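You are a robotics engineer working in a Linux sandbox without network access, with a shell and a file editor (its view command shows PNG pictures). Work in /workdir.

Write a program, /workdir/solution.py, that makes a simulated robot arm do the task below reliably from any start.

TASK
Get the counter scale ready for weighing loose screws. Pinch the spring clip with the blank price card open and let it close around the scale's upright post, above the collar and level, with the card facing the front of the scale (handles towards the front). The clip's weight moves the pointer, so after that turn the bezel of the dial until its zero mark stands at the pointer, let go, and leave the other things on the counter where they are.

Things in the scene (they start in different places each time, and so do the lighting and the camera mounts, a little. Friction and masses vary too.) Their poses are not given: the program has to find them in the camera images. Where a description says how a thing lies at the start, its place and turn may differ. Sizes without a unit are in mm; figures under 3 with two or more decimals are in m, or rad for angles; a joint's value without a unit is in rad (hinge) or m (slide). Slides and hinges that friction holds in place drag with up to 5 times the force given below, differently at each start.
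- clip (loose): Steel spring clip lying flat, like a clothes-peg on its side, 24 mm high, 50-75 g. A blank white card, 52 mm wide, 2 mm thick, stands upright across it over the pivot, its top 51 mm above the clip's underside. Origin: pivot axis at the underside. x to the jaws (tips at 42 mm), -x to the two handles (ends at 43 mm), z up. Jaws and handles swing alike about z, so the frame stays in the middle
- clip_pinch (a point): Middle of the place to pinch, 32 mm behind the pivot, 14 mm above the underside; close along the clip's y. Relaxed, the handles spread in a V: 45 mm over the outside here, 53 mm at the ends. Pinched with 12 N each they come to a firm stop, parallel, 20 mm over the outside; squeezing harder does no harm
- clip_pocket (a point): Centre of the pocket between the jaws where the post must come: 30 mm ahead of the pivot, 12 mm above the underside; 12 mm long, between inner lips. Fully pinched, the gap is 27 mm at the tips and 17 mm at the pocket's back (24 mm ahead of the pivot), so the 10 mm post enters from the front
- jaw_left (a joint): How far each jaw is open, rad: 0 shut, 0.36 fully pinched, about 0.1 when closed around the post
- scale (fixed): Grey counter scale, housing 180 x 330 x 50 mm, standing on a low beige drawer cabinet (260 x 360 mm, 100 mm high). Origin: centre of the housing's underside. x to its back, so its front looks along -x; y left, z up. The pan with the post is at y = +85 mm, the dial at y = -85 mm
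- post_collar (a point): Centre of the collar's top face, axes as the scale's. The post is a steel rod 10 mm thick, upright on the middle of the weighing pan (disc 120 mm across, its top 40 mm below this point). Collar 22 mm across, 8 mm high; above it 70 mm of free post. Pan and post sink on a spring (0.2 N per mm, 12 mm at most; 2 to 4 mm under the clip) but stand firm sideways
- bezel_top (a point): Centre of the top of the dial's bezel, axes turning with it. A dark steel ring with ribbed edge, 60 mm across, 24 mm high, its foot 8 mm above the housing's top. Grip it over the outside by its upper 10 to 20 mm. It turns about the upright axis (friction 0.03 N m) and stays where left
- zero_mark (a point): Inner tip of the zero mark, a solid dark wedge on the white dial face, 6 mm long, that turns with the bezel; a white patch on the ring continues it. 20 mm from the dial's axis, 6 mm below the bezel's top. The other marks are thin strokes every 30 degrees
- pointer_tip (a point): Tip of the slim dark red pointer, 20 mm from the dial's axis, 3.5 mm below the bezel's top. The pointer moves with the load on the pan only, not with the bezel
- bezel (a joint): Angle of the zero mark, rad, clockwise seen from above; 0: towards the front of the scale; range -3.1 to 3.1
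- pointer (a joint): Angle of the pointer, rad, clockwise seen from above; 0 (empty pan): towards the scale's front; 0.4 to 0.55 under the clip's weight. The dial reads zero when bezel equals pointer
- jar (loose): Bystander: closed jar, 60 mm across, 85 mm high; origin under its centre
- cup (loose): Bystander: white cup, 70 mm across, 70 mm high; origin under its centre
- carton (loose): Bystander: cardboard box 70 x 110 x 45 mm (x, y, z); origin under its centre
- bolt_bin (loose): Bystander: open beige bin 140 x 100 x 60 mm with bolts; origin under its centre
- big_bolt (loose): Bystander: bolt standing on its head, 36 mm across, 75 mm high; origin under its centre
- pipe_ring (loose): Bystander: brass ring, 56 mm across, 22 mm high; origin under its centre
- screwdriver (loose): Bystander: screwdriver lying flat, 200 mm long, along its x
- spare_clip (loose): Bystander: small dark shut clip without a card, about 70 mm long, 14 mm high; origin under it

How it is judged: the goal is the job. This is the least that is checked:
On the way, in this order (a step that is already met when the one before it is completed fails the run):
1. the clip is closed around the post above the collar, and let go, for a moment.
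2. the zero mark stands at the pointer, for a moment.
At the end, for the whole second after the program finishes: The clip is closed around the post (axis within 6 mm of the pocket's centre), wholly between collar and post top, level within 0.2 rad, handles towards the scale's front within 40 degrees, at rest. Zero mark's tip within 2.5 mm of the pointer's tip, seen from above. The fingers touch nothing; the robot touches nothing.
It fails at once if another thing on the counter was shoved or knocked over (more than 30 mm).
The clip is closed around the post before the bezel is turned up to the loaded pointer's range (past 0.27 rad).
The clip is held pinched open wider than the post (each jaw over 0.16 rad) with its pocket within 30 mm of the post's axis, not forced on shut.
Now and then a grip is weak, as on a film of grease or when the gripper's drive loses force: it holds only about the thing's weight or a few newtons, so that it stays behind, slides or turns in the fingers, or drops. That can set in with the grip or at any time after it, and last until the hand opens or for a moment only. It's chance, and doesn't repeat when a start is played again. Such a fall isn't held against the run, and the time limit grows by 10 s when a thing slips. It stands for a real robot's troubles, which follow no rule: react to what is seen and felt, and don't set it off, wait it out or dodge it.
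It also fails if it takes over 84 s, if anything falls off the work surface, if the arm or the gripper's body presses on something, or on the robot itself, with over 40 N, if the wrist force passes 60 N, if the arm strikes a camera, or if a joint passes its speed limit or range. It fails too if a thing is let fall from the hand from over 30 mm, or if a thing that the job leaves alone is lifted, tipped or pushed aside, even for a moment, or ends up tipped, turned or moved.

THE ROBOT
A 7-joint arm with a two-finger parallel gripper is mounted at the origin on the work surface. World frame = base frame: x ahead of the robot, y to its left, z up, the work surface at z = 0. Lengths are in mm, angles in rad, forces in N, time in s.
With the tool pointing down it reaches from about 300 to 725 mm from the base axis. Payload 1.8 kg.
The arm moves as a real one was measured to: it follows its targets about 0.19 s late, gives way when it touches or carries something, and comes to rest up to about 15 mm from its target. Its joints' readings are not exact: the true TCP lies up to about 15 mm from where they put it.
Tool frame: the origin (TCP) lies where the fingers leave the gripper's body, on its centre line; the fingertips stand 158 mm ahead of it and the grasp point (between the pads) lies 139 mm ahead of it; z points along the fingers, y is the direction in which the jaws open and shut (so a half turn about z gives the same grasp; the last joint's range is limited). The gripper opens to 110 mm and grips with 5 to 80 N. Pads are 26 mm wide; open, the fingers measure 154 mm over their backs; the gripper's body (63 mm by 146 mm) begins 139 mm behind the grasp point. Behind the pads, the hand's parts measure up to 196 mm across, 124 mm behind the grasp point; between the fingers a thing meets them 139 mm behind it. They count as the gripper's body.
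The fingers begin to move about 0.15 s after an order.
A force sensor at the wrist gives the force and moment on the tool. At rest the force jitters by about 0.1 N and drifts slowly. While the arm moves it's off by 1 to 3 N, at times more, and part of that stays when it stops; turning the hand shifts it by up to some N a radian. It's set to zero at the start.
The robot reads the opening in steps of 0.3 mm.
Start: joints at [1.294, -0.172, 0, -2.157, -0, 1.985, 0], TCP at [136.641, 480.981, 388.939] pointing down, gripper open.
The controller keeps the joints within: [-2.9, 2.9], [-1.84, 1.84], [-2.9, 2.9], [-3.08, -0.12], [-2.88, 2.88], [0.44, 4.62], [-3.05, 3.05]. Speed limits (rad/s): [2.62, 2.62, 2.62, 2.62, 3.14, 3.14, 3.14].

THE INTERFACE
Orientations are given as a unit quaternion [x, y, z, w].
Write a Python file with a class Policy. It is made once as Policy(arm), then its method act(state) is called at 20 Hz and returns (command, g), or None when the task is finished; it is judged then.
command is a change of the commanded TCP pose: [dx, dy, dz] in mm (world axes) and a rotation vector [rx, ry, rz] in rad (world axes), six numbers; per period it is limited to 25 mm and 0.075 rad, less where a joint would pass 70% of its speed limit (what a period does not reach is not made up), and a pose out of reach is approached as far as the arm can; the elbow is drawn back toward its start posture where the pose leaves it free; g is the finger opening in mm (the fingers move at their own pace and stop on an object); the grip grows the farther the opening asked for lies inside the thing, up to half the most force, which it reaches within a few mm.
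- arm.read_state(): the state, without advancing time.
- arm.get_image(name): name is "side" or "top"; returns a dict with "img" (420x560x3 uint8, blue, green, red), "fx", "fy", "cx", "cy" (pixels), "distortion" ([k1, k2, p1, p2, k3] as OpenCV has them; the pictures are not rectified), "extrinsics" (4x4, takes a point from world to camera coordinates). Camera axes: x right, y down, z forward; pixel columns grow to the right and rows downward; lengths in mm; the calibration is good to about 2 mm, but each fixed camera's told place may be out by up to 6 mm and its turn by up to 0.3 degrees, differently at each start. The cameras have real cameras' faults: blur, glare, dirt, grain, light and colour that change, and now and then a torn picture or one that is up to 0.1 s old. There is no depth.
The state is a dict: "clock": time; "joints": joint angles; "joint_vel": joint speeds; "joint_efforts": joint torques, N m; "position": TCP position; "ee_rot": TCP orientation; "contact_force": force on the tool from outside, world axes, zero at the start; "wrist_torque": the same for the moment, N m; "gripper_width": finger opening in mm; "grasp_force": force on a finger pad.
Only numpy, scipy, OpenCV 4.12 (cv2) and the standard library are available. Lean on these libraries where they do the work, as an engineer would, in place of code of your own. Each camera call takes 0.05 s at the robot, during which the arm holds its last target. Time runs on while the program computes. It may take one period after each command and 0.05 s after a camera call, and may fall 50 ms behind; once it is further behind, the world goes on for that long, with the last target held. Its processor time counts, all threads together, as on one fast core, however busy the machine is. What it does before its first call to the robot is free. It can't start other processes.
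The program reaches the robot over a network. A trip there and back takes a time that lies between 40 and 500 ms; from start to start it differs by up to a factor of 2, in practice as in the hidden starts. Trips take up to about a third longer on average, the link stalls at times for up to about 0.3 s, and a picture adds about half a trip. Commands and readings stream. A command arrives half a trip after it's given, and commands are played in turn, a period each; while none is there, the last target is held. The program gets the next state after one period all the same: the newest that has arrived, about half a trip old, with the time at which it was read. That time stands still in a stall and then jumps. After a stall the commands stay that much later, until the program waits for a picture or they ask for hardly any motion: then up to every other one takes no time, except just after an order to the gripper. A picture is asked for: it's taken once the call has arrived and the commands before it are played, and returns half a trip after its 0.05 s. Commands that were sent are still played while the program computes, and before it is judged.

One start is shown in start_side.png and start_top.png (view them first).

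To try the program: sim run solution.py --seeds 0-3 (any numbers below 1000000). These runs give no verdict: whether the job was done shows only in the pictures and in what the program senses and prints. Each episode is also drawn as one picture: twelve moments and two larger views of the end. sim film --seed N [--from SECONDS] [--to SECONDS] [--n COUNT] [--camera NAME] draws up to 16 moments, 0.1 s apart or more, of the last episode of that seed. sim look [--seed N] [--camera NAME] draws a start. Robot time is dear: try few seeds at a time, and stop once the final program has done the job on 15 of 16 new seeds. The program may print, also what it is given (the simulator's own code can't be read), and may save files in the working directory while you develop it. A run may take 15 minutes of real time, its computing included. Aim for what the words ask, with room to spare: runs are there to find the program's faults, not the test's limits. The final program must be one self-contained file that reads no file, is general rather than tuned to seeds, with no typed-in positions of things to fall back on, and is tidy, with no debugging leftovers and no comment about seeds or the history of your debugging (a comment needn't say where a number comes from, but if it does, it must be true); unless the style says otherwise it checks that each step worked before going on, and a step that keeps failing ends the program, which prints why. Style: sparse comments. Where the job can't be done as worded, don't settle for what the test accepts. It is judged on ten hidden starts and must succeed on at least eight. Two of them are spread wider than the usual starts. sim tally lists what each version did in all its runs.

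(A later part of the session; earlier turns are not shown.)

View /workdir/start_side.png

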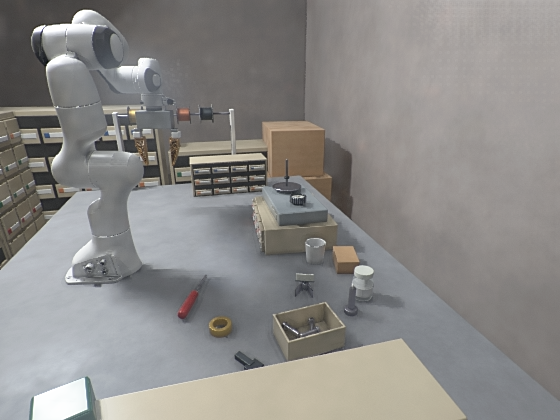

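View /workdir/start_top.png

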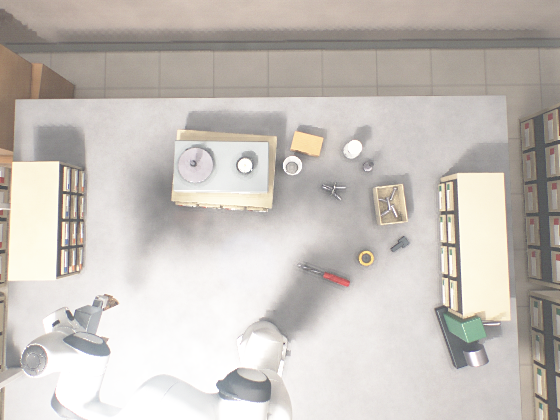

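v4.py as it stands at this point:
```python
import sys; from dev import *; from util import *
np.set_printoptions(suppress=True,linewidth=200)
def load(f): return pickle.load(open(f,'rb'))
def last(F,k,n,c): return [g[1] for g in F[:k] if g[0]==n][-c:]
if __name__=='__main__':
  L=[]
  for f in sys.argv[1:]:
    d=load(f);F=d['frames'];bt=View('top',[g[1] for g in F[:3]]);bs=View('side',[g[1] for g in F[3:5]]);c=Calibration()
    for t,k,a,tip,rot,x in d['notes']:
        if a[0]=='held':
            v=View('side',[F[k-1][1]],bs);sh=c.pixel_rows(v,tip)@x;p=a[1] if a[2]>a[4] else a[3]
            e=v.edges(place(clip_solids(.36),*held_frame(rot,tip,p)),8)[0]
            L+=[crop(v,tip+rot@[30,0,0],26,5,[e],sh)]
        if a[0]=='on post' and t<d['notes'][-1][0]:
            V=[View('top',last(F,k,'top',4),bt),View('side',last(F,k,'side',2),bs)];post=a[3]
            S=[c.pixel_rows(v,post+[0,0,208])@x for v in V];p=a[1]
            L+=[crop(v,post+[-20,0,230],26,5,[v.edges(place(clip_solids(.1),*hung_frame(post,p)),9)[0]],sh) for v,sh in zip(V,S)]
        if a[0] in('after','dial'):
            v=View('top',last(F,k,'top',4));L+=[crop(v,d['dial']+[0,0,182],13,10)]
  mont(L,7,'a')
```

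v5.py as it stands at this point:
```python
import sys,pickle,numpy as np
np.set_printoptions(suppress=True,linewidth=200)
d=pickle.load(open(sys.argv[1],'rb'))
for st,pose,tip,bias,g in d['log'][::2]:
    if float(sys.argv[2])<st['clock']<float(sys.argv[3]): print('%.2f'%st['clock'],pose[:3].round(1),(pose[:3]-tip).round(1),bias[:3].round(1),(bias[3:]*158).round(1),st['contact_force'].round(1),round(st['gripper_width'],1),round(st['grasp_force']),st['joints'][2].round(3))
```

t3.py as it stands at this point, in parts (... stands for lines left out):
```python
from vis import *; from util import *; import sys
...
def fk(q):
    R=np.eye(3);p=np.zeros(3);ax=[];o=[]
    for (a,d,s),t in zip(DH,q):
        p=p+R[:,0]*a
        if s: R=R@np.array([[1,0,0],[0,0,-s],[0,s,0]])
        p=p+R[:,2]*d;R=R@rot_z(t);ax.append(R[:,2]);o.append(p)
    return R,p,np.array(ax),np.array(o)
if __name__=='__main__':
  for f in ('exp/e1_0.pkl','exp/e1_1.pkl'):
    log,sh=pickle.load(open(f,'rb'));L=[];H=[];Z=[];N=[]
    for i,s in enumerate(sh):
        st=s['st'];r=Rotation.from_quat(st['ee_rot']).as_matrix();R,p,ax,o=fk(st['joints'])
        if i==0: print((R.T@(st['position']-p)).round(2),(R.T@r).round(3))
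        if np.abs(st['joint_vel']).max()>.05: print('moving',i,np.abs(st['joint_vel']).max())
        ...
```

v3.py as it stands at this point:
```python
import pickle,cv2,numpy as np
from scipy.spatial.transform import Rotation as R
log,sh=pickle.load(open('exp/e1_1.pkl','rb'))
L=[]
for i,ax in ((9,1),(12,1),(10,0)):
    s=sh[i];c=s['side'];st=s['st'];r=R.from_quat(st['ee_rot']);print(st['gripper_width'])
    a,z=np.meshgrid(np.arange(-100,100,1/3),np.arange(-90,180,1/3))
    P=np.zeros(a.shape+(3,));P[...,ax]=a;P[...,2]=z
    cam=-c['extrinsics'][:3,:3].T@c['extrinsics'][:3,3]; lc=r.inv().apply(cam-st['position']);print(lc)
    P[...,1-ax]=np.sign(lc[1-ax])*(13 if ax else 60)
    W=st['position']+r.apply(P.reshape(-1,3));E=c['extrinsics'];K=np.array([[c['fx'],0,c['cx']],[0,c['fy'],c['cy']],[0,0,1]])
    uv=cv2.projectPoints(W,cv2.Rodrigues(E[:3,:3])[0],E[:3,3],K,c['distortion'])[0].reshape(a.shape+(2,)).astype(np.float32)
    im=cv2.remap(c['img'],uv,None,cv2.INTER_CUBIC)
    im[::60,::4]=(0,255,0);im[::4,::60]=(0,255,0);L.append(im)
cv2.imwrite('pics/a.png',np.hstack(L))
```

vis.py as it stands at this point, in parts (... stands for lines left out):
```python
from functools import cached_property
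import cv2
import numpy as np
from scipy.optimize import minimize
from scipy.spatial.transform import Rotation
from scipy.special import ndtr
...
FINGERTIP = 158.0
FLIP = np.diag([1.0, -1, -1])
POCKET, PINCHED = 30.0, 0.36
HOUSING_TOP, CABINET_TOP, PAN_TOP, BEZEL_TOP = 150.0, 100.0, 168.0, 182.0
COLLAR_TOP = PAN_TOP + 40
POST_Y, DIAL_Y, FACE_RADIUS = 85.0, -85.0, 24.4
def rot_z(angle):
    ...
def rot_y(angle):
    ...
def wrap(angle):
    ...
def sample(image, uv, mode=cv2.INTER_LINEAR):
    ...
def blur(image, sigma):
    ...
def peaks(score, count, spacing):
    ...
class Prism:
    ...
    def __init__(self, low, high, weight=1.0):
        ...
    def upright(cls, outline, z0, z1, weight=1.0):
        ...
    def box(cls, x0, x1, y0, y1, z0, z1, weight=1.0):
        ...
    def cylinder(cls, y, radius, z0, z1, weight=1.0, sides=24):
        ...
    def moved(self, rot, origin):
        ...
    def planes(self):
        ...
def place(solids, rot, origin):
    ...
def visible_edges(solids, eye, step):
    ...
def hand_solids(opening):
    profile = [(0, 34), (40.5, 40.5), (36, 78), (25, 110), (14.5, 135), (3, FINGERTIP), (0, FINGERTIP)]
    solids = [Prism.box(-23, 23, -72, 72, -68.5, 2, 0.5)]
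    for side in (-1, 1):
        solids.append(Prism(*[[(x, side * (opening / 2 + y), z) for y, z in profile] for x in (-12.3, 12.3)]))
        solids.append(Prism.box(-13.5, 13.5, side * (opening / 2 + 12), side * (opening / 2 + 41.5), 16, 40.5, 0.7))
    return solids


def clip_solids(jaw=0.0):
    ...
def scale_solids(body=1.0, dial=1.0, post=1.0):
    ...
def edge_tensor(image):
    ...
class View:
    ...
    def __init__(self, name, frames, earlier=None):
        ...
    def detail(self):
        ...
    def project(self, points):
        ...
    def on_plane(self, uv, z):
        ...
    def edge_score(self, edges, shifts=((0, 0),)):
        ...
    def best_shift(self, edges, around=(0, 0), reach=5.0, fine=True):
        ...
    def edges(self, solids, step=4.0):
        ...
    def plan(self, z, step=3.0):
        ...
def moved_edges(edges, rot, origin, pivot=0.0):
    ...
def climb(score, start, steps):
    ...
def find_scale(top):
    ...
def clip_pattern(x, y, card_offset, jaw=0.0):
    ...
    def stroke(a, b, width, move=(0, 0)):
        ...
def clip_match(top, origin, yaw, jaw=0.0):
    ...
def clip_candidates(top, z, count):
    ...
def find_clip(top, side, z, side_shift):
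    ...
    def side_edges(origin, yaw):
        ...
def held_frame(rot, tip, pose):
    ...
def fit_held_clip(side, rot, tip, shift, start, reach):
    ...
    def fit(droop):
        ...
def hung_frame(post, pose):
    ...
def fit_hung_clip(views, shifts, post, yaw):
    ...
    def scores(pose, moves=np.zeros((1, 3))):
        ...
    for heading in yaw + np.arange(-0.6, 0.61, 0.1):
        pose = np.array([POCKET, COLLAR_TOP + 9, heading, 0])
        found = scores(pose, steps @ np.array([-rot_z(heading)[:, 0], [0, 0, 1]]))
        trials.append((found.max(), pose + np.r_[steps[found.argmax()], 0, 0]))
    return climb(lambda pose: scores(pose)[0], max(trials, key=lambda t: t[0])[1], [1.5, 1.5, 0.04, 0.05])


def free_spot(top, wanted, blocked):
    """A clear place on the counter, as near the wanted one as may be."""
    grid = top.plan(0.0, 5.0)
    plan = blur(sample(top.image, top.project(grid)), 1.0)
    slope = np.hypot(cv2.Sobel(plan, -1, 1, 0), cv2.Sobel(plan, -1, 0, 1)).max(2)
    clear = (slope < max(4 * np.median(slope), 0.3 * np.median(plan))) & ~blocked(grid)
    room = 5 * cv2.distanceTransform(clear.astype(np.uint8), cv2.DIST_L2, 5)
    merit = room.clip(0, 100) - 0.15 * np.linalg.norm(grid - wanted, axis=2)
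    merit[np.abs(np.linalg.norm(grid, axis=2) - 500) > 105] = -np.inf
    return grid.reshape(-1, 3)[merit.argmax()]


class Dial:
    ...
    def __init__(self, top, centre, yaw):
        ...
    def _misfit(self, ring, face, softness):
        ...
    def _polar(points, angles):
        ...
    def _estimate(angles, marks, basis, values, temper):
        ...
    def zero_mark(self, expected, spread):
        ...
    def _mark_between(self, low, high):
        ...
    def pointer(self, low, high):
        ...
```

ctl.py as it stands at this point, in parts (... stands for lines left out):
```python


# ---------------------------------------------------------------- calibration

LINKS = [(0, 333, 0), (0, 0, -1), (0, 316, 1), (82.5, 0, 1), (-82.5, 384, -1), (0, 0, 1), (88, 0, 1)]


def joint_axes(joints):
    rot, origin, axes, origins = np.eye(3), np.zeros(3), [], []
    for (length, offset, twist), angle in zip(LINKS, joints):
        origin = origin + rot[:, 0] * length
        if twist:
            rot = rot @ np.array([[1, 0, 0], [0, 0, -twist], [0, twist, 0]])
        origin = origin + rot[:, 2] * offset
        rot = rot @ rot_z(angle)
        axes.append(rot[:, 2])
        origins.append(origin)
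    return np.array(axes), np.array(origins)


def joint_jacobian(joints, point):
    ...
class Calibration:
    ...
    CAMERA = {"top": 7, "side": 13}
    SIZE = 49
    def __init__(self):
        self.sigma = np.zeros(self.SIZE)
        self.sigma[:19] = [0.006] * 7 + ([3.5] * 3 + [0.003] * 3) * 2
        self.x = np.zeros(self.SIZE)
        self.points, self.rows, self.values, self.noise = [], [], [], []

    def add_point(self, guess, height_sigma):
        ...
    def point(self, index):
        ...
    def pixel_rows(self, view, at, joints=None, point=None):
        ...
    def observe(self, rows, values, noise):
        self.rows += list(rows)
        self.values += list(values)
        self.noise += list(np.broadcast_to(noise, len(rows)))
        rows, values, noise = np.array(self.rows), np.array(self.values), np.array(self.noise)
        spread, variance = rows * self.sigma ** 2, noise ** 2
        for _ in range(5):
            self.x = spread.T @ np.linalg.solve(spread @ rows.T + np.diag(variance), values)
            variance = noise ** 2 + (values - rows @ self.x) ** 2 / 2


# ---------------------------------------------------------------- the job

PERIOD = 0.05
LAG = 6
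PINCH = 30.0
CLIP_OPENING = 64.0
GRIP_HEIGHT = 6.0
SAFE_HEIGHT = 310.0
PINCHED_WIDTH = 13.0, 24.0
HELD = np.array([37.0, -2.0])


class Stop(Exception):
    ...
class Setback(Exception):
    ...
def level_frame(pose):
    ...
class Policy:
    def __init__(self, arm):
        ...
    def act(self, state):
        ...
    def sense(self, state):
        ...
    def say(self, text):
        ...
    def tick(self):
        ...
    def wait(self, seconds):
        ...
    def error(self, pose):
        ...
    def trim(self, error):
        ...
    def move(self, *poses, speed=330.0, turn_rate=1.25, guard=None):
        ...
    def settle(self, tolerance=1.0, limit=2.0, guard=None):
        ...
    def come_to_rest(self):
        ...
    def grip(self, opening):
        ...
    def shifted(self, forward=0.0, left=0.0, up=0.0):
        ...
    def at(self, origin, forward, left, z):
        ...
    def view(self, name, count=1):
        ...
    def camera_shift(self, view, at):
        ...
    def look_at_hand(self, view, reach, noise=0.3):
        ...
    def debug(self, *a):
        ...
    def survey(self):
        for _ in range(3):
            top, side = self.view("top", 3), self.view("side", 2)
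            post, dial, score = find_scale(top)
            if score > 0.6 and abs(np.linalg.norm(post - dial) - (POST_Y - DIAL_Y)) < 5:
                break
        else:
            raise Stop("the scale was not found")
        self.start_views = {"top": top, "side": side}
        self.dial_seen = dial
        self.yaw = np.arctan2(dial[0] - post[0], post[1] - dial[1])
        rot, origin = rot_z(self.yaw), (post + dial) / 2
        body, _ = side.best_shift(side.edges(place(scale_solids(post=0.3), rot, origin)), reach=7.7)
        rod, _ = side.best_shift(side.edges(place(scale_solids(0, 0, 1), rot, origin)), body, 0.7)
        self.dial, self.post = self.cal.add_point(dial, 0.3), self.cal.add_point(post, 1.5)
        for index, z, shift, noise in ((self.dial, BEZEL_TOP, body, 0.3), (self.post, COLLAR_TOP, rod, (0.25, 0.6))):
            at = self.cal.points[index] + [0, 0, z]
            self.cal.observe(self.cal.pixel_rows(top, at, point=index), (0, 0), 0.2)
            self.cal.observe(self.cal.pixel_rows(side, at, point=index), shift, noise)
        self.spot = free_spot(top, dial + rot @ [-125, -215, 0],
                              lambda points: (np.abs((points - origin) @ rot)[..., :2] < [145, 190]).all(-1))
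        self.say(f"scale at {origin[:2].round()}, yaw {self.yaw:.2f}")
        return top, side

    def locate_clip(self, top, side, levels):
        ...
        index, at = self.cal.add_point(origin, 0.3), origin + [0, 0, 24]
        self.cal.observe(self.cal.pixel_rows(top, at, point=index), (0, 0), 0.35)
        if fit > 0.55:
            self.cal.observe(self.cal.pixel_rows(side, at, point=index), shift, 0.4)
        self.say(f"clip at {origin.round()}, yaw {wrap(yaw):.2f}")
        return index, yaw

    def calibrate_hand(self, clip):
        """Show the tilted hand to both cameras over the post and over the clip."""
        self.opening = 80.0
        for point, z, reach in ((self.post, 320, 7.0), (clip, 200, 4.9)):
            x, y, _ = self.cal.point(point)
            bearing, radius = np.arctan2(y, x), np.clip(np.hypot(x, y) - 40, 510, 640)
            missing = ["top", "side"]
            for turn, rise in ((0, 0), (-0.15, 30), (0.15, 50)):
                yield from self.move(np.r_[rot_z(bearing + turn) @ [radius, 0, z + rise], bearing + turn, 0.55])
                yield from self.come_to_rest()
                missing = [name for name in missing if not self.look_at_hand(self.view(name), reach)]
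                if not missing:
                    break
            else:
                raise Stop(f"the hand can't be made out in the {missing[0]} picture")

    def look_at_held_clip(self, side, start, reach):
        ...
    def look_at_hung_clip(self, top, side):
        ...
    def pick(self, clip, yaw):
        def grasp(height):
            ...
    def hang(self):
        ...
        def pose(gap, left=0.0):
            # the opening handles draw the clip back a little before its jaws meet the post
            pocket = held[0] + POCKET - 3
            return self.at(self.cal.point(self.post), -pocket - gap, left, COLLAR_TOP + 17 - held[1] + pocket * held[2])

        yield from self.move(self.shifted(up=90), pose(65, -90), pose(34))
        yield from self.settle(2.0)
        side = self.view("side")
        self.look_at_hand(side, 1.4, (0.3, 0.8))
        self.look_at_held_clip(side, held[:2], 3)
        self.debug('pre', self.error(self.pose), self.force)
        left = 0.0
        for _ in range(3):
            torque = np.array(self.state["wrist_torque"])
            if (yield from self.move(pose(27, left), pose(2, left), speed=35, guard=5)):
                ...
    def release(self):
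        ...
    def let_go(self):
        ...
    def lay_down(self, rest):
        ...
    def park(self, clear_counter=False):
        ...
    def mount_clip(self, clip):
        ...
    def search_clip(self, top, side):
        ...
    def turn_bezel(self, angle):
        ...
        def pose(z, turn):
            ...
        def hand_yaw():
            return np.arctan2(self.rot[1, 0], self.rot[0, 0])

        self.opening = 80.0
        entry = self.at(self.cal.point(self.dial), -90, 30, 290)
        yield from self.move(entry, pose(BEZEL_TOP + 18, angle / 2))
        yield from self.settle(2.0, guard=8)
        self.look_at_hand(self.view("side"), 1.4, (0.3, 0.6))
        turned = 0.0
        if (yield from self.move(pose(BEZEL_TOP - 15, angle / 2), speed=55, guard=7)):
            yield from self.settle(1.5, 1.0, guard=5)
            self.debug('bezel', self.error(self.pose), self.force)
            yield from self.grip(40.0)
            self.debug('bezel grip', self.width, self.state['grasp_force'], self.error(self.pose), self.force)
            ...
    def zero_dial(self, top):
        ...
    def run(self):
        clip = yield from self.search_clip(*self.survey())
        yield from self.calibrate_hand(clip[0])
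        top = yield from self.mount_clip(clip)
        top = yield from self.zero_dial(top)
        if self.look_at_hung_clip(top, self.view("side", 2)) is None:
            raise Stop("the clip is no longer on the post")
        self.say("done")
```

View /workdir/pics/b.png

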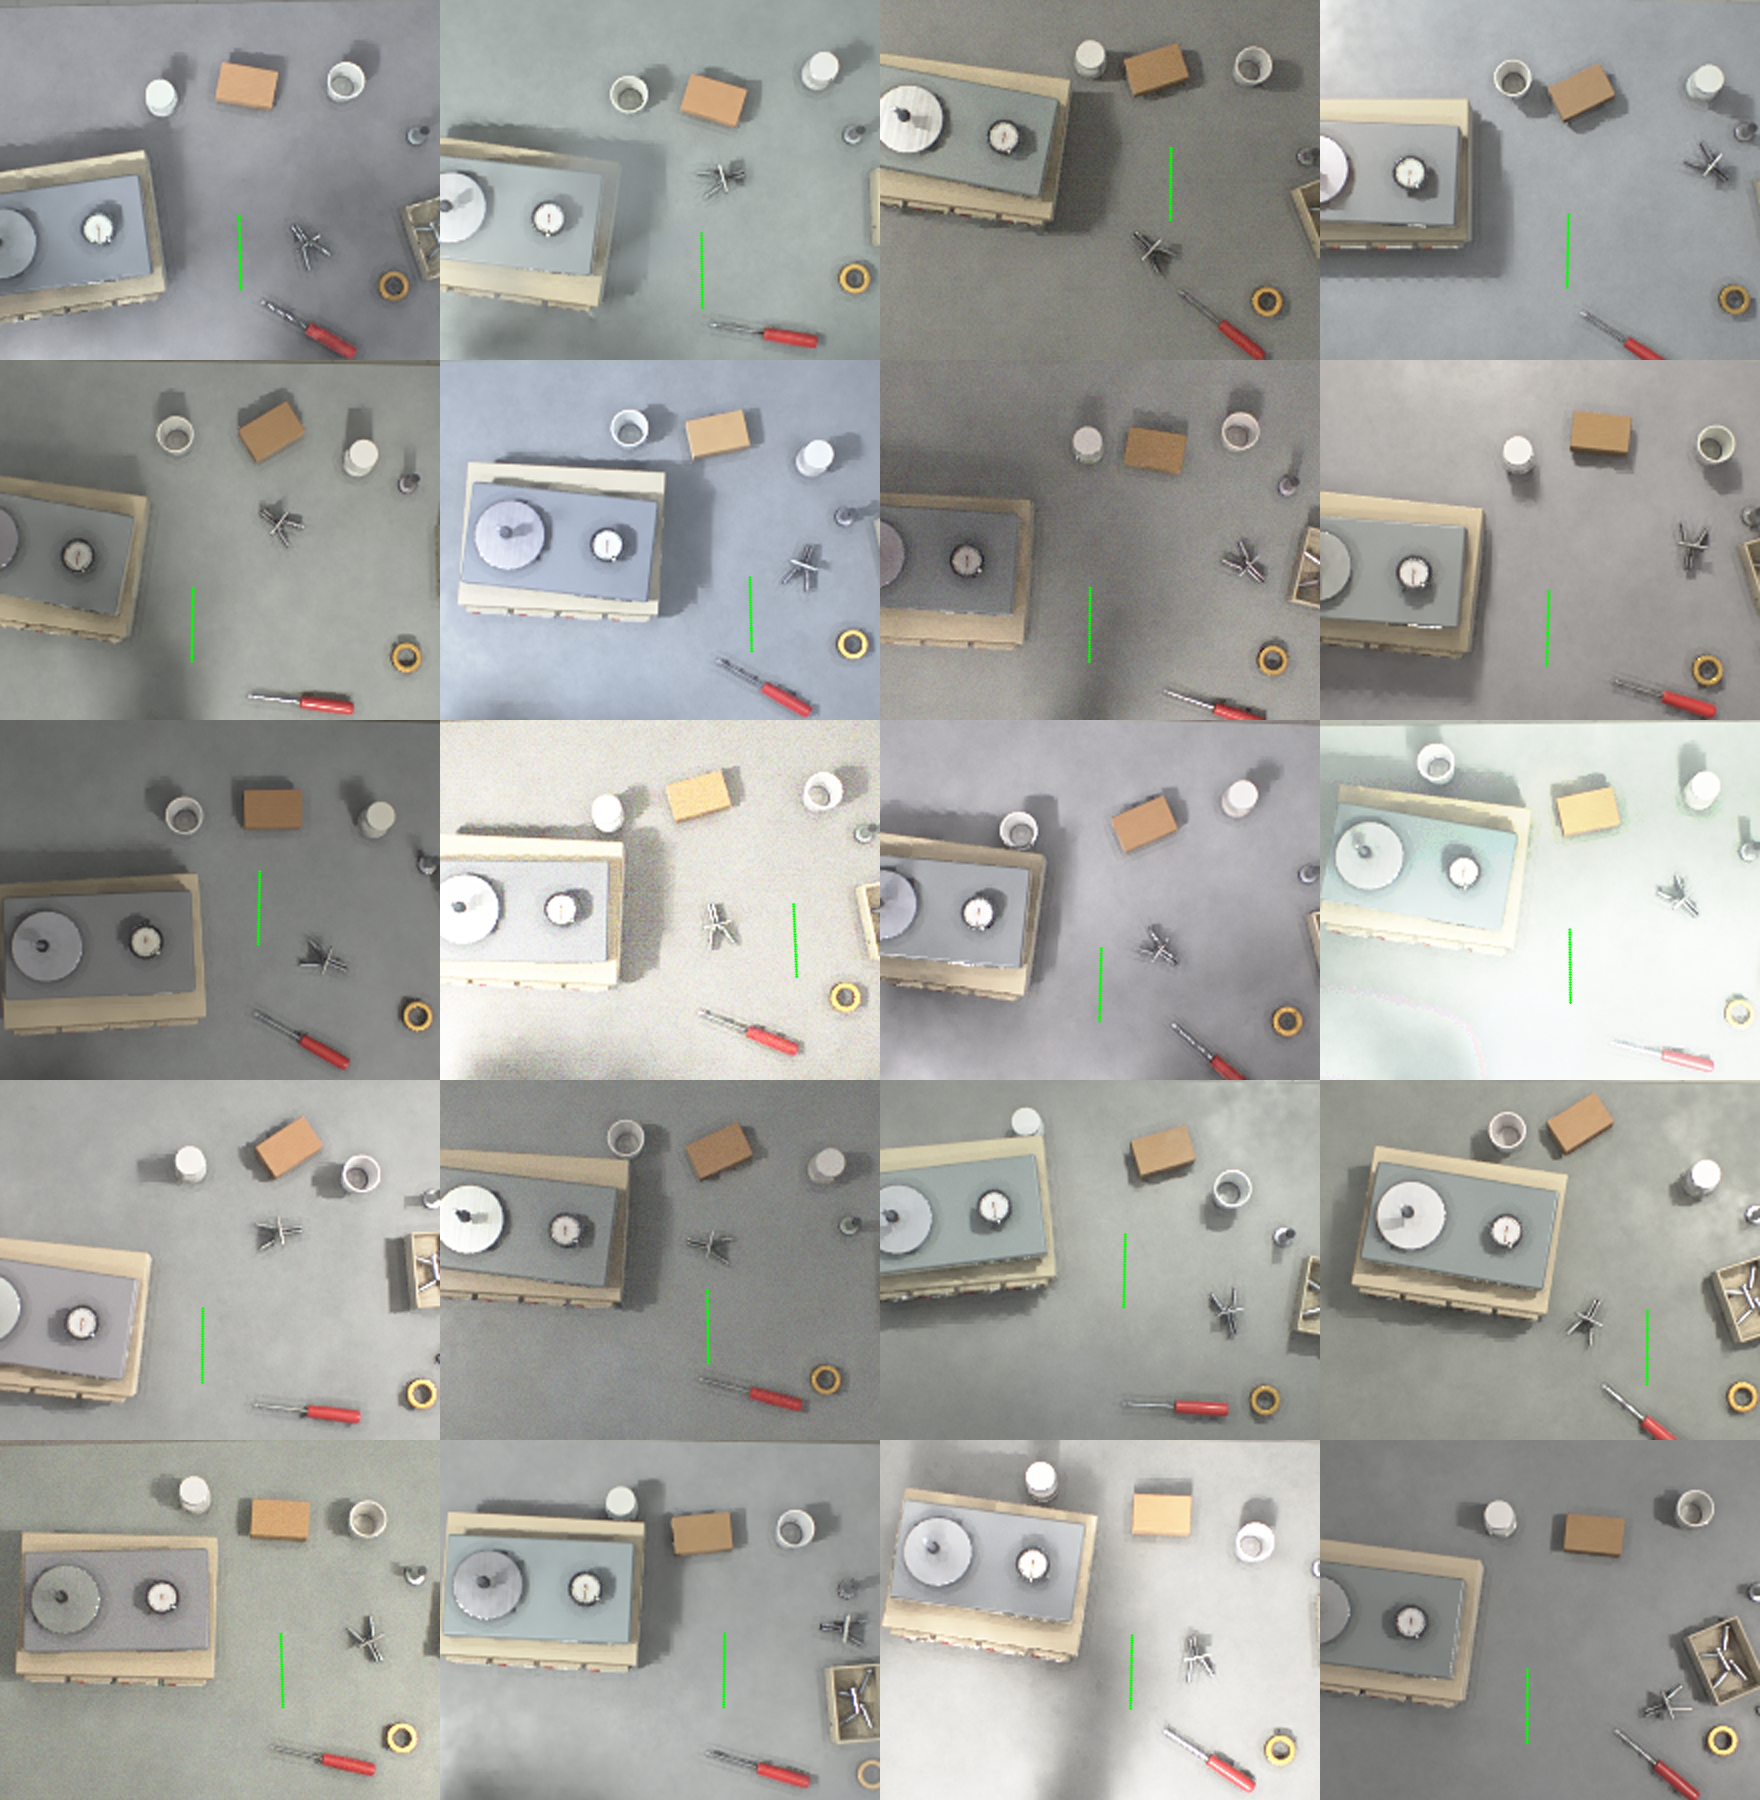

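```bash
cd /workdir; cat > t9.py <<'E'
from v4 import *
import glob
RUNS=[]
for f in sorted(glob.glob('old/*')+glob.glob('runs/*'))+['exp/e1_0.pkl','exp/e1_1.pkl']:
    d=load(f);obs=[]
    if f.startswith('exp'):
        sh=d[1];bt=View('top',[sh[0]['top']]);bs=View('side',[sh[0]['side']])
        H=[(n,s[n],s['st'],None) for s in sh[1:] for n in ('top','side') if np.abs(s['st']['joint_vel']).max()<.05 and (n=='side' or Rotation.from_quat(s['st']['ee_rot']).as_matrix()[2,2]>-.95)]
    else:
        F=d['frames'];bt=View('top',[g[1] for g in F[:3]]);bs=View('side',[g[1] for g in F[3:5]])
        H=[F[k-1]+(x,) for t,k,a,tip,rot,x in d['notes'] if a[0]=='hand']
    p=Base(None);it=iter([bt,bs]);p.view=lambda *a:next(it);p.now=0;p.say=lambda t:0;p.survey();p.locate_clip(bt,bs,[0.]);c=p.cal
    for r,v,n in zip(c.rows,c.values,c.noise): obs.append(dict(row=r,z=v,n=n,st=None))
    for n,fr,st,x in H:
        v=View(n,[fr],bt if n=='top' else bs);R=Rotation.from_quat(st['ee_rot']).as_matrix();X=st['position']+R[:,2]*78
        rows=c.pixel_rows(v,X,st['joints']);s,q=v.best_shift(v.edges(place(hand_solids(st['gripper_width']),R,st['position'])),(0,0) if x is None else rows@x,6.3 if x is None or len(obs)<18 else 2.1)
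        P=(v.project(X+np.eye(3))-v.project(X)).T
        if q>.55:
            for i in (0,1): obs.append(dict(row=rows[i],z=s[i],n=.25,st=st,P=P[i],R=R,X=X,name=n,i=i))
    RUNS.append((f,obs,c.sigma))
pickle.dump(RUNS,open('obs.pkl','wb'))
E
python3 t9.py
cat > t10.py <<'E'
from v4 import *
RUNS=load('obs.pkl')
def extra(o):
    if o['st'] is None: return dict(dq=np.zeros(7),flex=np.zeros(7),tool=np.zeros(3),base=np.zeros(3),tilt=np.zeros(3),ecc=np.zeros(14),links=np.zeros(21),vis=np.zeros(3))
    J=o['row'][:7];q=o['st']['joints'];ax,org=joint_axes(q)
    return dict(dq=J*.006,flex=J*o['st']['joint_efforts']*np.array([1,1,1,1,5,5,5])*2e-4,tool=o['P']@o['R']*3,base=o['P']*3,tilt=o['P']@np.cross(np.eye(3),o['X']).T*.004,ecc=np.r_[J*np.sin(q),J*np.cos(q)]*.003,vis=o['P']@o['R']*2*(o['name']=='top'))
def fit(keys,sq,show=False,per=()):
    Z=[];N=[];B=[];G=[]
    for f,obs,sig in RUNS:
        sig=sig.copy();sig[:7]=sq;H=np.array([o['row'] for o in obs])*sig;E=[extra(o) for o in obs]
        K=H@H.T
        for k,s in per: A=np.array([e[k] for e in E])*s;K=K+A@A.T
        B.append(K);Z+=[o['z'] for o in obs];N+=[o['n'] for o in obs];G+=[np.concatenate([e[k] for k in keys]+[[0]]) for e in E]
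    from scipy.linalg import block_diag
    G=np.array(G);Z=np.array(Z);N=np.array(N);K=block_diag(*B)+G@G.T;V=N**2
    for _ in range(4):
        a=np.linalg.solve(K+np.diag(V),Z);r=V*a;V=N**2+np.maximum(r**2-4*N**2,0)
    print(keys,sq,per,'nll %.1f rms %.3f'%(.5*Z@a+.5*np.linalg.slogdet(K+np.diag(V))[1],r.std()),(G.T@a)[:-1].round(2))
    if show:
        i=0
        for f,obs,sig in RUNS: print(f[-17:],r[i:i+len(obs)].round(1));i+=len(obs)
fit([],.006,True)
for sq in (.006,.003,.0015,.0005): fit(['dq'],sq)
for k in ('flex','tool','base','tilt','ecc','vis'): fit(['dq',k],.0015)
fit(['dq','flex','tool','vis'],.0015,True)
for k in ('flex','tool','base','tilt','ecc'): fit(['dq','flex','tool','vis'],.0015,per=[(k,.4)])
E
python3 t10.py
```

```text
Traceback (most recent call last):
  File "/workdir/t9.py", line 16, in <module>
    rows=c.pixel_rows(v,X,st['joints']);s,q=v.best_shift(v.edges(place(hand_solids(st['gripper_width']),R,st['position'])),(0,0) if x is None else rows@x,6.3 if x is None or len(obs)<18 else 2.1)
                                                                                                                                                   ~~~~^~
ValueError: matmul: Input operand 1 has a mismatch in its core dimension 0, with gufunc signature (n?,k),(k,m?)->(n?,m?) (size 60 is different from 49)
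Traceback (most recent call last):
  File "/workdir/t10.py", line 2, in <module>
    RUNS=load('obs.pkl')
  File "/workdir/v4.py", line 3, in load
    def load(f): return pickle.load(open(f,'rb'))
                                    ~~~~^^^^^^^^
FileNotFoundError: [Errno 2] No such file or directory: 'obs.pkl'
```

```bash
cd /workdir; sed -i 's/else rows@x,/else rows[:,:19]@x[:19],/' t9.py; python3 t9.py; python3 t10.py
```

```text
[] 0.006 () nll 125.7 rms 0.201 []
r223527_11872.pkl [-0.  -0.1 -0.1  0.4  0.  -0.  -0.1 -0.   0.1 -0.  -0.1 -0.2  0.1 -0.  -0.1  0.  -0.2  0.2  0.   0.2 -0.1 -0.1  0.3 -0.3  0.2 -0.1 -0.1  0.2 -0.  -0.1]
r223660_13708.pkl [ 0.  -0.1 -0.1  0.1  0.  -0.  -0.1 -0.1 -0.  -0.1 -0.1  0.1  0.1  0.1  0.  -0.  -0.1  0.1 -0.3  0.4  0.5 -0.5]
r223669_13711.pkl [-0.   0.   0.  -0.  -0.   0.   0.1  0.1 -0.1 -0.   0.   0.2  0.  -0.  -0.1 -0.1 -0.   0.   0.   0.2 -0.1 -0.2]
r223676_13709.pkl [-0.   0.   0.1  0.2  0.  -0.1 -0.2  0.   0.   0.2  0.2 -0.1  0.1  0.1 -0.2  0.1 -0.1 -0.   0.   0.2  0.1  0.  -0.1 -0.2  0.1 -0.2]
r223695_13712.pkl [ 0.  -0.  -0.1 -0.1  0.  -0.  -0.  -0.1 -0.1  0.   0.   0.2  0.   0.1 -0.1  0.2 -0.1 -0.  -0.3  0.1  0.4 -0.2 -0.1  0.   0.5 -0.3 -0.3  0.2]
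r223731_15775.pkl [-0.   0.   0.   0.4 -0.   0.1  0.2 -0.1  0.2 -0.1 -0.2 -0.3  0.2 -0.1 -0.2 -0.  -0.3  0.  -0.4  0.1  0.3 -0.   0.2 -0.2 -0.2  1.7  0.1 -0.1]
r224017_21475.pkl [-0.   0.   0.1 -0.  -0.   0.1  0.1  0.  -0.1 -0.1 -0.   0.2  0.1 -0.1 -0.2 -0.2 -0.1  0.   0.   0.2 -0.  -0.2 -0.   0.2]
r224109_23408.pkl [ 0.  -0.1 -0.1  0.1  0.  -0.  -0.1 -0.1 -0.  -0.1 -0.1  0.1  0.   0.1 -0.1 -0.1 -0.1  0.1 -0.3  0.5  0.6 -0.5  0.  -0.2  0.2  0.2]
r224114_23407.pkl [-0.   0.   0.1  0.2  0.  -0.1 -0.2 -0.1  0.   0.2  0.2 -0.1  0.1  0.1 -0.1 -0.1 -0.1 -0.  -0.1  0.2  0.  -0.2  0.1 -0.1 -0.   0.   0.1  0.1]
exp/e1_0.pkl [ 0.  -0.1 -0.1 -0.   0.  -0.  -0.1  0.1 -0.1 -0.   0.   0.3 -0.  -0.   0.1  0.   0.1 -0.1  0.1  0.   0.3 -0.2 -0.2  0.  -0.2  0.2 -0.1 -0. ]
exp/e1_1.pkl [ 0.   0.   0.  -0.1 -0.   0.1  0.2 -0.6 -0.1 -0.5 -0.4  0.4 -0.1 -0.1 -0.4  0.2  0.2 -0.3 -0.1  0.1  0.1  0.3 -0.1  0.  -0.  -0.8  0.   0.2  0.  -0.  -0.1 -0.2  0.3  0.4  0.1 -0.3 -0.2 -0.2 -0.3
 -0.1  0.1  0.1  0.4 -0.1 -0.2  0.3]
['dq'] 0.006 () nll 98.1 rms 0.201 [ 0.56 -1.23  0.27 -1.5   1.46 -1.12 -0.  ]
['dq'] 0.003 () nll 81.8 rms 0.205 [ 0.55 -1.25  0.35 -1.55  1.61 -1.19 -0.  ]
['dq'] 0.0015 () nll 72.6 rms 0.208 [ 0.51 -1.21  0.41 -1.53  1.69 -1.2  -0.  ]
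['dq'] 0.0005 () nll 66.5 rms 0.211 [ 0.55 -1.23  0.38 -1.59  1.77 -1.1  -0.  ]
['dq', 'flex'] 0.0015 () nll 71.1 rms 0.201 [ 0.32 -1.31  0.6  -1.15  1.59 -0.29 -0.   -0.21 -0.13 -0.44 -0.41  0.54 -1.59 -0.  ]
['dq', 'tool'] 0.0015 () nll 64.9 rms 0.188 [ 0.62 -0.25  0.43 -1.2   1.61 -1.71 -0.    0.11 -0.05 -0.93]
['dq', 'base'] 0.0015 () nll 73.4 rms 0.207 [ 0.7  -0.9   0.3  -1.53  1.7  -1.19 -0.   -0.51 -0.01  0.36]
['dq', 'tilt'] 0.0015 () nll 75.0 rms 0.207 [ 0.5  -0.8   0.21 -1.52  1.77 -1.19 -0.    0.17 -0.69  0.33]
['dq', 'ecc'] 0.0015 () nll 69.5 rms 0.196 [ 0.44 -0.98  0.3  -1.7   1.3  -1.17 -0.   -0.55  0.22 -0.48 -0.32 -0.53  1.29 -0.    0.01 -0.28  0.46 -0.59  0.75  1.23  0.  ]
['dq', 'vis'] 0.0015 () nll 71.7 rms 0.203 [ 0.49 -0.92  0.45 -1.29  1.87 -1.2  -0.   -0.83  0.33  0.69]
['dq', 'flex', 'tool', 'vis'] 0.0015 () nll 69.5 rms 0.189 [ 0.69  0.14  0.43 -1.05  1.47 -1.57 -0.   -0.23  0.18  0.43  0.01  0.68 -0.03 -0.    0.12 -0.05 -0.89 -0.44  0.37  0.58]
r223527_11872.pkl [-0.  -0.  -0.1  0.4  0.  -0.  -0.1 -0.1  0.1  0.1  0.  -0.3  0.1 -0.  -0.  -0.1 -0.1  0.1  0.2  0.  -0.3  0.   0.2 -0.1  0.1 -0.1 -0.2  0.2  0.  -0. ]
r223660_13708.pkl [-0.  -0.  -0.1  0.1  0.  -0.  -0.1 -0.  -0.  -0.  -0.   0.   0.   0.1  0.1 -0.1 -0.   0.1 -0.2  0.3  0.3 -0.3]
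r223669_13711.pkl [-0.   0.   0.1 -0.  -0.   0.   0.1  0.1 -0.2  0.1  0.1  0.2  0.  -0.  -0.1 -0.1  0.  -0.1  0.1  0.1 -0.2 -0.1]
r223676_13709.pkl [-0.   0.   0.1  0.1  0.  -0.1 -0.1 -0.   0.   0.3  0.3 -0.2  0.  -0.  -0.1 -0.   0.  -0.1  0.2  0.1 -0.   0.1 -0.3 -0.   0.1 -0.1]
r223695_13712.pkl [ 0.   0.   0.  -0.  -0.   0.   0.  -0.  -0.1  0.1  0.2  0.1  0.  -0.   0.1  0.1 -0.  -0.1 -0.1 -0.1  0.2 -0.  -0.2  0.2  0.7 -0.3 -0.1  0.2]
r223731_15775.pkl [-0.   0.   0.1  0.4 -0.   0.1  0.2 -0.2  0.3 -0.  -0.1 -0.4  0.1 -0.2 -0.2 -0.1 -0.2 -0.  -0.3 -0.   0.2  0.1  0.1 -0.  -0.2  1.8  0.  -0. ]
r224017_21475.pkl [-0.   0.   0.1 -0.  -0.   0.1  0.1  0.  -0.2  0.1  0.1  0.2  0.  -0.1 -0.1 -0.3  0.  -0.   0.1  0.  -0.2 -0.1 -0.1  0.3]
r224109_23408.pkl [ 0.  -0.  -0.1  0.1  0.  -0.  -0.1 -0.1 -0.   0.   0.   0.  -0.   0.1 -0.  -0.2 -0.   0.  -0.1  0.3  0.5 -0.3 -0.3 -0.   0.1  0.2]
r224114_23407.pkl [-0.   0.1  0.1  0.   0.  -0.1 -0.1 -0.2  0.   0.4  0.3 -0.2  0.   0.  -0.1 -0.3  0.  -0.1  0.1  0.1 -0.1 -0.1 -0.1  0.1 -0.   0.1  0.1  0.2]
exp/e1_0.pkl [ 0.  -0.  -0.1 -0.2  0.  -0.  -0.   0.  -0.1  0.   0.1  0.2 -0.1  0.1  0.  -0.   0.1 -0.2  0.  -0.   0.2 -0.1 -0.1  0.1 -0.2  0.3 -0.  -0. ]
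exp/e1_1.pkl [ 0.   0.   0.  -0.3 -0.   0.1  0.2 -0.8 -0.1 -0.4 -0.4  0.4 -0.2 -0.1 -0.4  0.1 -0.  -0.2 -0.1  0.   0.1  0.1  0.2 -0.  -0.2 -0.4  0.1  0.4 -0.1  0.1 -0.1 -0.2  0.2  0.4  0.1 -0.2 -0.1 -0.2 -0.1
 -0.1  0.3  0.1  0.3 -0.   0.   0.3]
['dq', 'flex', 'tool', 'vis'] 0.0015 [('flex', 0.4)] nll 76.6 rms 0.185 [ 0.66  0.18  0.47 -1.    1.37 -1.55 -0.   -0.15  0.22  0.48 -0.03  0.73 -0.08 -0.    0.11 -0.05 -0.88 -0.45  0.39  0.59]
['dq', 'flex', 'tool', 'vis'] 0.0015 [('tool', 0.4)] nll 81.3 rms 0.183 [ 0.63  0.19  0.45 -1.19  1.42 -1.4  -0.   -0.2   0.24  0.44  0.12  0.75 -0.15 -0.    0.11 -0.11 -0.91 -0.43  0.36  0.56]
['dq', 'flex', 'tool', 'vis'] 0.0015 [('base', 0.4)] nll 72.3 rms 0.188 [ 0.68  0.15  0.44 -1.04  1.48 -1.56 -0.   -0.23  0.18  0.44  0.01  0.68 -0.04 -0.    0.12 -0.05 -0.89 -0.46  0.38  0.61]
['dq', 'flex', 'tool', 'vis'] 0.0015 [('tilt', 0.4)] nll 72.6 rms 0.188 [ 0.67  0.14  0.45 -1.04  1.44 -1.57 -0.   -0.24  0.18  0.43 -0.03  0.69 -0.02 -0.    0.12 -0.05 -0.9  -0.4   0.38  0.53]
['dq', 'flex', 'tool', 'vis'] 0.0015 [('ecc', 0.4)] nll 73.7 rms 0.184 [ 0.7   0.15  0.43 -1.    1.39 -1.55 -0.   -0.2   0.19  0.43 -0.02  0.72 -0.12 -0.    0.11 -0.04 -0.88 -0.43  0.37  0.57]
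```

```bash
cd /workdir; python3 - <<'E'
s=open('vis.py').read()
s=s.replace("profile = [(0, 34), (40.5, 40.5), (36, 78), (25, 110), (14.5, 135), (3, FINGERTIP), (0, FINGERTIP)]","profile = [(0, 31), (40.5, 37.5), (36, 75), (25, 107), (14.5, 132), (3, 155), (0, 155)]").replace("-72, 72, -68.5, 2, 0.5","-72, 72, -71.5, -1, 0.5").replace("16, 40.5, 0.7","13, 37.5, 0.7")
open('vis.py','w').write(s)
E
cat vis.py ctl.py devtail.py > dev.py; python3 t9.py; cat > t11.py <<'E'
exec(open('t10.py').read().split('fit([],')[0])
for k in (['dq'],['dq','tool'],['dq','vis'],['dq','flex']): fit(k,.0007)
import sys
for mean,sq in ((np.zeros(7),.006),(np.array([.62,-.25,.43,-1.2,1.61,-1.71,0])*.006,.0025)):
  print()
  for f,obs,sig in RUNS[:-2]:
    d=load(f);sig=sig.copy();sig[:7]=sq;H=np.array([o['row'] for o in obs]);Z=np.array([o['z'] for o in obs]);N=np.array([o['n'] for o in obs]);x0=np.r_[mean,np.zeros(42)]
    out=[f[-17:]]
    for t,k,a,tip,rot,xo in d['notes']:
        if a[0] in('down','bezel grip'):
            n=18+4*0+ (4 if a[0]=='down' else 99);n=min(n,len(obs));h=H[:n];S=h*sig**2;x=x0+S.T@np.linalg.solve(S@h.T+np.diag(N[:n]**2),Z[:n]-h@x0)
            st=min((l[0] for l in d['log']),key=lambda s:abs(s['clock']-t));J=joint_jacobian(st['joints'],tip);dt=J@(x[:7]-xo[:7])
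            if a[0]=='down': out+=['tipz %.1f->%.1f'%(tip[2],tip[2]+dt[2]),'fwd corr %.1f'%((dt-(x[25:28]-xo[25:28]))@rot[:,0])]
            else: e=-np.array(a[3][:3]);out+=['bezel off %.1f->%.1f'%(e@rot[:,1],(e+dt-(x[19:22]-xo[19:22]))@rot[:,1])]
        if a[0]=='held' and len(out)==3: out+=[np.round(a[1][:2],1)]
    print(*out)
E
python3 t11.py
```

```text
['dq'] 0.0007 () nll 55.6 rms 0.208 [ 0.81 -0.03  0.31 -1.02  1.34 -1.76  0.  ]
['dq', 'tool'] 0.0007 () nll 60.1 rms 0.204 [ 0.76 -0.13  0.32 -1.14  1.54 -1.74 -0.    0.13 -0.02  0.04]
['dq', 'vis'] 0.0007 () nll 57.0 rms 0.207 [ 0.99  0.07  0.26 -1.    1.24 -1.7   0.   -0.21  0.48  0.4 ]
['dq', 'flex'] 0.0007 () nll 58.6 rms 0.206 [ 0.88 -0.09  0.17 -1.01  1.48 -1.95 -0.   -0.21 -0.06  0.49  0.02  0.42  0.18 -0.  ]

r223527_11872.pkl tipz 4.8->2.5 fwd corr -0.7 [38.9  0.6] bezel off -2.8->-2.6
r223660_13708.pkl tipz 4.9->3.6 fwd corr 0.1
r223669_13711.pkl tipz 5.0->2.3 fwd corr 0.7 [35.1  0.6]
r223676_13709.pkl tipz 4.6->1.8 fwd corr -0.2 [39.6  0.7]
r223695_13712.pkl tipz 5.3->3.3 fwd corr 0.4 [36.  -1.2] bezel off -4.6->-4.3
r223731_15775.pkl tipz 4.3->2.5 fwd corr -0.1 [34.3 -0.7] bezel off -2.4->-1.9
r224017_21475.pkl tipz 4.8->1.9 fwd corr 0.4 [28.8  1.8] bezel off -1.6->-1.8
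r224109_23408.pkl tipz 7.4->6.1 fwd corr 0.1 [36.2 -3.5] bezel off -3.5->-3.5
r224114_23407.pkl tipz 6.9->3.9 fwd corr 0.1 [40.8 -2. ] bezel off -2.6->-2.8

r223527_11872.pkl tipz 4.8->2.5 fwd corr -1.8 [38.9  0.6] bezel off -2.8->-1.5
r223660_13708.pkl tipz 4.9->3.7 fwd corr -0.3
r223669_13711.pkl tipz 5.0->2.0 fwd corr 2.1 [35.1  0.6]
r223676_13709.pkl tipz 4.6->2.2 fwd corr -1.1 [39.6  0.7]
r223695_13712.pkl tipz 5.3->3.3 fwd corr 0.8 [36.  -1.2] bezel off -4.6->-2.5
r223731_15775.pkl tipz 4.3->2.7 fwd corr 0.9 [34.3 -0.7] bezel off -2.4->-1.4
r224017_21475.pkl tipz 4.8->1.6 fwd corr 1.9 [28.8  1.8] bezel off -1.6->-0.7
r224109_23408.pkl tipz 7.4->6.2 fwd corr -0.2 [36.2 -3.5] bezel off -3.5->-2.3
r224114_23407.pkl tipz 6.9->4.3 fwd corr -0.8 [40.8 -2. ] bezel off -2.6->-1.6
```

```bash
cd /workdir; python3 - <<'E'
s=open('ctl.py').read()
s=s.replace('''        self.sigma[:19] = [0.006] * 7 + ([3.5] * 3 + [0.003] * 3) * 2
        self.x = np.zeros(self.SIZE)
''','''        self.sigma[:19] = [0.002] * 7 + ([3.5] * 3 + [0.003] * 3) * 2
        self.prior = np.r_[JOINT_OFFSETS, np.zeros(self.SIZE - 7)]
        self.x = self.prior
''').replace("self.x = spread.T @ np.linalg.solve(spread @ rows.T + np.diag(variance), values)","self.x = self.prior + spread.T @ np.linalg.solve(spread @ rows.T + np.diag(variance), values - rows @ self.prior)")
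s=s.replace("\n\n\ndef joint_axes","\n# This arm's true joint angles less its readings, as measured with the cameras; refined in every run.\nJOINT_OFFSETS = [0.0046, -0.0005, 0.002, -0.0065, 0.0086, -0.0104, 0.0]\n\n\ndef joint_axes",1)
s=s.replace("GRIP_HEIGHT = 6.0","GRIP_HEIGHT = 4.0")
s=s.replace("pose(2, left), speed=35","pose(4, left), speed=35")
a=s.index("        self.spot = free_spot");b=s.index("        self.say(f\"scale at")
s=s[:a]+s[b:]
s=s.replace("        yield from self.calibrate_hand(clip[0])\n","        self.spot = self.choose_spot(clip[0])\n        yield from self.calibrate_hand(clip[0])\n")
s=s.replace("    def calibrate_hand",'''    def choose_spot(self, clip):
        """A clear place beside the scale, to inspect the clip over and to set it down on."""
        rot, dial = rot_z(self.yaw), self.cal.point(self.dial)
        return free_spot(self.start_views["top"], dial + rot @ [-125, -215, 0],
                         lambda points: (np.abs((points - dial) @ rot + [0, DIAL_Y, 0]) < [145, 190, 99]).all(-1),
                         lambda points: np.linalg.norm(points - self.cal.point(clip), axis=-1) < 62)

    def calibrate_hand''')
open('ctl.py','w').write(s)
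s=open('vis.py').read()
s=s.replace("def free_spot(top, wanted, blocked)","def free_spot(top, wanted, blocked, vacated)").replace("clear = (slope < max(4 * np.median(slope), 0.3 * np.median(plan))) & ~blocked(grid)","clear = ((slope < max(4 * np.median(slope), 0.3 * np.median(plan))) | vacated(grid)) & ~blocked(grid)")
open('vis.py','w').write(s)
E
cat vis.py ctl.py devtail.py > dev.py; for f in runs/r224109* runs/r224114*; do python3 v5.py $f 28 31 | cut -c1-7,25-50,85-200; done; mv runs/* old/
cat dev.py - > dev_rel.py <<'E'
    def release(s):
        s.carrying=False
        for w in (22,28,33,38,43,50,66):
            while s.opening<w:
                s.opening=max(s.opening,17)+1; yield
            yield from s.wait(.4)
            s.view('side');s.debug('rel',s.width,s.state['grasp_force'],s.force)
    def zero_dial(s,top):
        raise Stop('test over');yield
E
sim run dev_rel.py --seeds 15
```

```text
28.27 [] [-1.2 -0.1  1.2] [ 7.4 -0.7 -0.5] 16.3 40 0.067
28.38 [] [-1.1 -0.1  1.2] [ 7.4 -0.7 -0.2] 16.3 40 0.067
28.48 [] [-1.1 -0.   1.2] [ 7.4 -1.  -0.4] 16.3 40 0.067
28.57 [] [-1.1  0.1  1.2] [ 7.4 -0.6 -0.3] 17.7 18 0.065
28.67 [] [-1.2  0.1  1.2] [ 7.4 -0.8 -0.2] 20.4 9 0.064
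28.77 [] [-1.2  0.2  1.2] [ 7.4 -0.8 -0.1] 23.7 8 0.062
28.87 [] [-1.2  0.2  1.2] [ 7.4 -0.8 -0.2] 26.4 7 0.061
28.98 [] [-1.2  0.2  1.2] [ 7.4 -0.8 -0.4] 29.9 6 0.059
29.05 [] [-1.2  0.3  1.2] [ 7.4 -1.  -0.1] 32.4 6 0.058
29.17 [] [-1.2  0.3  1.3] [ 7.4 -1.  -0.2] 35.9 5 0.056
29.27 [] [-1.1  0.7  1.3] [ 7.4 -1.3 -0.2] 39.2 4 0.054
29.37 [] [-1.1  1.3  1.3] [ 7.4 -1.4 -0.4] 42.2 2 0.052
29.46 [] [-1.3  1.4  1.2] [ 7.4 -1.1  0.1] 44.9 0 0.051
29.56 [] [-1.6  0.9  0.7] [ 7.4 -0.8  0.2] 48.1 0 0.05
29.66 [] [-1.8  0.4  0.3] [ 7.4 -1.   0.3] 60.1 0 0.049
29.77 [] [-1.9  0.2  0.1] [ 7.4 -0.8  0.4] 65.6 0 0.048
29.87 [] [-1.9  0.2  0.1] [ 7.4 -0.9  0.3] 65.8 0 0.046
29.97 [] [-2.   0.4  0.4] [ 7.4 -0.9  0.4] 66.1 0 0.045
30.07 [] [-3.5  0.7  5.2] [ 7.4 -1.   0.5] 66.1 0 0.044
30.18 [] [-7.6  1.4 18.2] [ 7.4 -1.   0.5] 66.1 0 0.043
30.26 [] [-12.9   2.2  35.6] [ 7.2 -1.   0.3] 66.1 0 0.042
30.38 [] [-17.9   2.9  51.8] [ 7.3 -1.  -0.2] 66.1 0 0.041
30.48 [] [-21.3   3.1  62. ] [ 7.7 -1.3 -1.4] 66.1 0 0.041
30.57 [] [-21.2   2.7  58.6] [ 7.8 -1.8 -1. ] 66.1 0 0.041
30.68 [] [-17.5   1.8  42.6] [ 7.5 -1.5 -0.4] 66.1 0 0.041
30.77 [] [-15.9   2.6  24.7] [ 7.2 -1.   1.2] 66.1 0 0.041
30.86 [] [-26.6   9.1   9.3] [ 7.  -1.1  1.7] 66.1 0 0.041
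30.97 [] [-50.3  21.4  -1.1] [ 7.3 -1.4  2.1] 66.1 0 0.041
28.07 [] [ 4.5 -4.5  0.8] [5.7 0. -0.6] 16.6 40 0.141
28.18 [] [ 4.4 -4.4  0.4] [5.7 0. -0.6] 16.6 40 0.136
28.27 [] [ 3.7 -4.3  0. ] [ 6.5 -0.9 -0.2] 16.6 40 0.131
28.38 [] [ 3.1 -4.2 -0. ] [ 7.3 -0.9 -0.5] 16.6 40 0.126
28.48 [] [ 2.9 -4.   0.1] [ 7.9 -0.9 -0.4] 16.6 40 0.122
28.57 [] [ 2.5 -3.4  0.1] [ 8.5 -1.  -0.7] 16.6 40 0.118
28.68 [] [ 1.9 -2.5  0.1] [ 8.9 -0.8 -0.5] 16.6 40 0.114
28.77 [] [ 1.2 -1.6  0.1] [ 9.2 -0.9 -0.3] 16.6 40 0.11
28.88 [] [ 0.6 -0.9  0.1] [ 9.4 -0.8 -0.7] 16.6 40 0.107
28.98 [] [-0.5  0.3  0.1] [ 9.4 -0.8 -0.6] 16.6 40 0.103
29.24 [] [-0.6  0.4  0.1] [ 9.4 -1.  -0.5] 16.6 40 0.095
29.32 [] [-0.7  0.3  0.1] [ 9.4 -0.7 -0.4] 16.6 40 0.094
29.43 [] [-0.7  0.3  0.1] [ 9.4 -0.9 -0.5] 17.4 24 0.093
29.52 [] [-0.7  0.3  0.1] [ 9.4 -0.8 -0.7] 20.1 10 0.09
29.63 [] [-0.7  0.4  0.1] [ 9.4 -0.6 -0.4] 23.4 8 0.088
29.73 [] [-0.7  0.4  0.1] [ 9.4 -0.7 -0.5] 26.4 7 0.085
29.83 [] [-0.7  0.4  0.1] [ 9.4 -1.1 -0.5] 29.6 6 0.082
29.93 [] [-0.7  0.5  0.1] [ 9.4 -0.6 -0.4] 32.9 6 0.08
30.03 [] [-0.8  0.6  0. ] [ 9.4 -0.6 -0.5] 35.9 5 0.078
30.13 [] [-1.4  1.4 -0.1] [ 9.4 -0.2 -0.5] 38.9 4 0.075
30.23 [] [-1.9  2.2 -0.2] [ 9.4 -0.1 -0.9] 41.9 3 0.072
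30.33 [] [-2.2  2.3 -0.4] [ 9.4 -0.6 -0.1] 45.2 0 0.07
30.43 [] [-2.   1.5 -0.6] [ 9.4 -0.8  0.3] 49.5 0 0.069
30.53 [] [-1.9  0.8 -0.8] [ 9.4 -1.   0.2] 63.6 0 0.067
30.63 [] [-1.8  0.5 -0.9] [ 9.4 -0.6  0.1] 65.8 0 0.066
30.73 [] [-1.8  0.6 -0.9] [ 9.4 -0.6  0.1] 66.1 0 0.064
30.83 [] [-2.4  0.8  0.8] [ 9.4 -0.6  0.2] 66.1 0 0.062
30.93 [] [-5.3  0.9  9.7] [ 9.4 -0.5  0.1] 66.1 0 0.06
seed 15: ran (35.62 s, 1.8 s of it while the program computed)
  peaks (forces smoothed over 0.04 s; joint_speed as a share of its limit): {'wrist_N': 3.34, 'joint_speed': 0.4}
  printed:
      1.0 s  scale at [606.  97.], yaw -0.16
      1.0 clip [445.97, -140.62, 0.0] 5.844 1.588 0.881
      1.0 s  clip at [ 446. -141.    0.], yaw -0.44
      5.2 hand top [-0.3, 0.0] 0.689
      5.5 hand side [0.15, -0.25] 0.821
      7.9 hand top [0.0, 0.3] 0.788
      8.1 hand side [0.0, 0.3] 0.687
     10.5 hand side [-0.4, -0.4] 0.713
     12.9 above [-0.64, 0.24, 0.63, 0.0, 0.0, -0.0]
     15.1 down [-1.19, 0.37, 3.65, -0.0, -0.0, 0.0] [0.43, -1.14, 0.41]
     15.8 grip 16.592 39.985 [0.3, -1.07, 0.15]
     18.5 hand side [-0.15, -0.15] 0.586
     18.5 held [36.25, 3.25, 0.05] 0.643 [34.75, 4.0, 0.2] 0.294
     21.6 hand side [-0.7, -0.45] 0.502
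     21.6 held [34.0, 1.75, 0.0] 0.386 [33.25, 4.75, 0.2] 0.282
     21.6 pre [-0.43, 0.02, -2.12, -0.0, -0.0, 0.0] [0.54, -0.9, -0.47]
     23.7 in [-0.75, -0.74, -0.16, 0.0, 0.0, 0.0] [0.23, -1.18, -0.15]
     23.9 held [36.25, 1.75, 0.05] 0.526 [33.25, 4.75, 0.2] 0.369
     24.8 rel 22.304 8.48 [0.55, -0.84, -0.56]
     25.7 rel 28.288 6.747 [0.27, -0.75, -0.7]
     26.6 rel 33.184 5.753 [0.46, -0.5, -0.51]
     27.5 rel 38.08 4.834 [0.42, -0.65, -0.4]
     28.5 rel 42.976 1.036 [0.2, -0.83, -0.43]
     29.4 rel 50.048 0.0 [0.25, -0.85, 0.02]
     30.8 rel 66.096 0.0 [0.19, -1.0, 0.13]
     30.8 released [-3.35, 1.84, -0.72, 0.01, 0.01, -0.0] [0.19, -1.0, 0.13]
     33.8 on post [30.94, 212.37, -0.18, -0.08] 0.476 [619.81, 178.52, -0.04] -0.024
     33.8 s  clip on the post: pivot 30.9 mm from it, 4 mm over the collar, turned -0.02, drooping -0.08
    giving up: test over
    runs/r224302_27187.pkl [ 0.0043 -0.0009  0.0018 -0.0063  0.0089 -0.0111 -0.    ]
seed 15 drawn, picture: /workdir/pics/film_32_15.png
1 run
```

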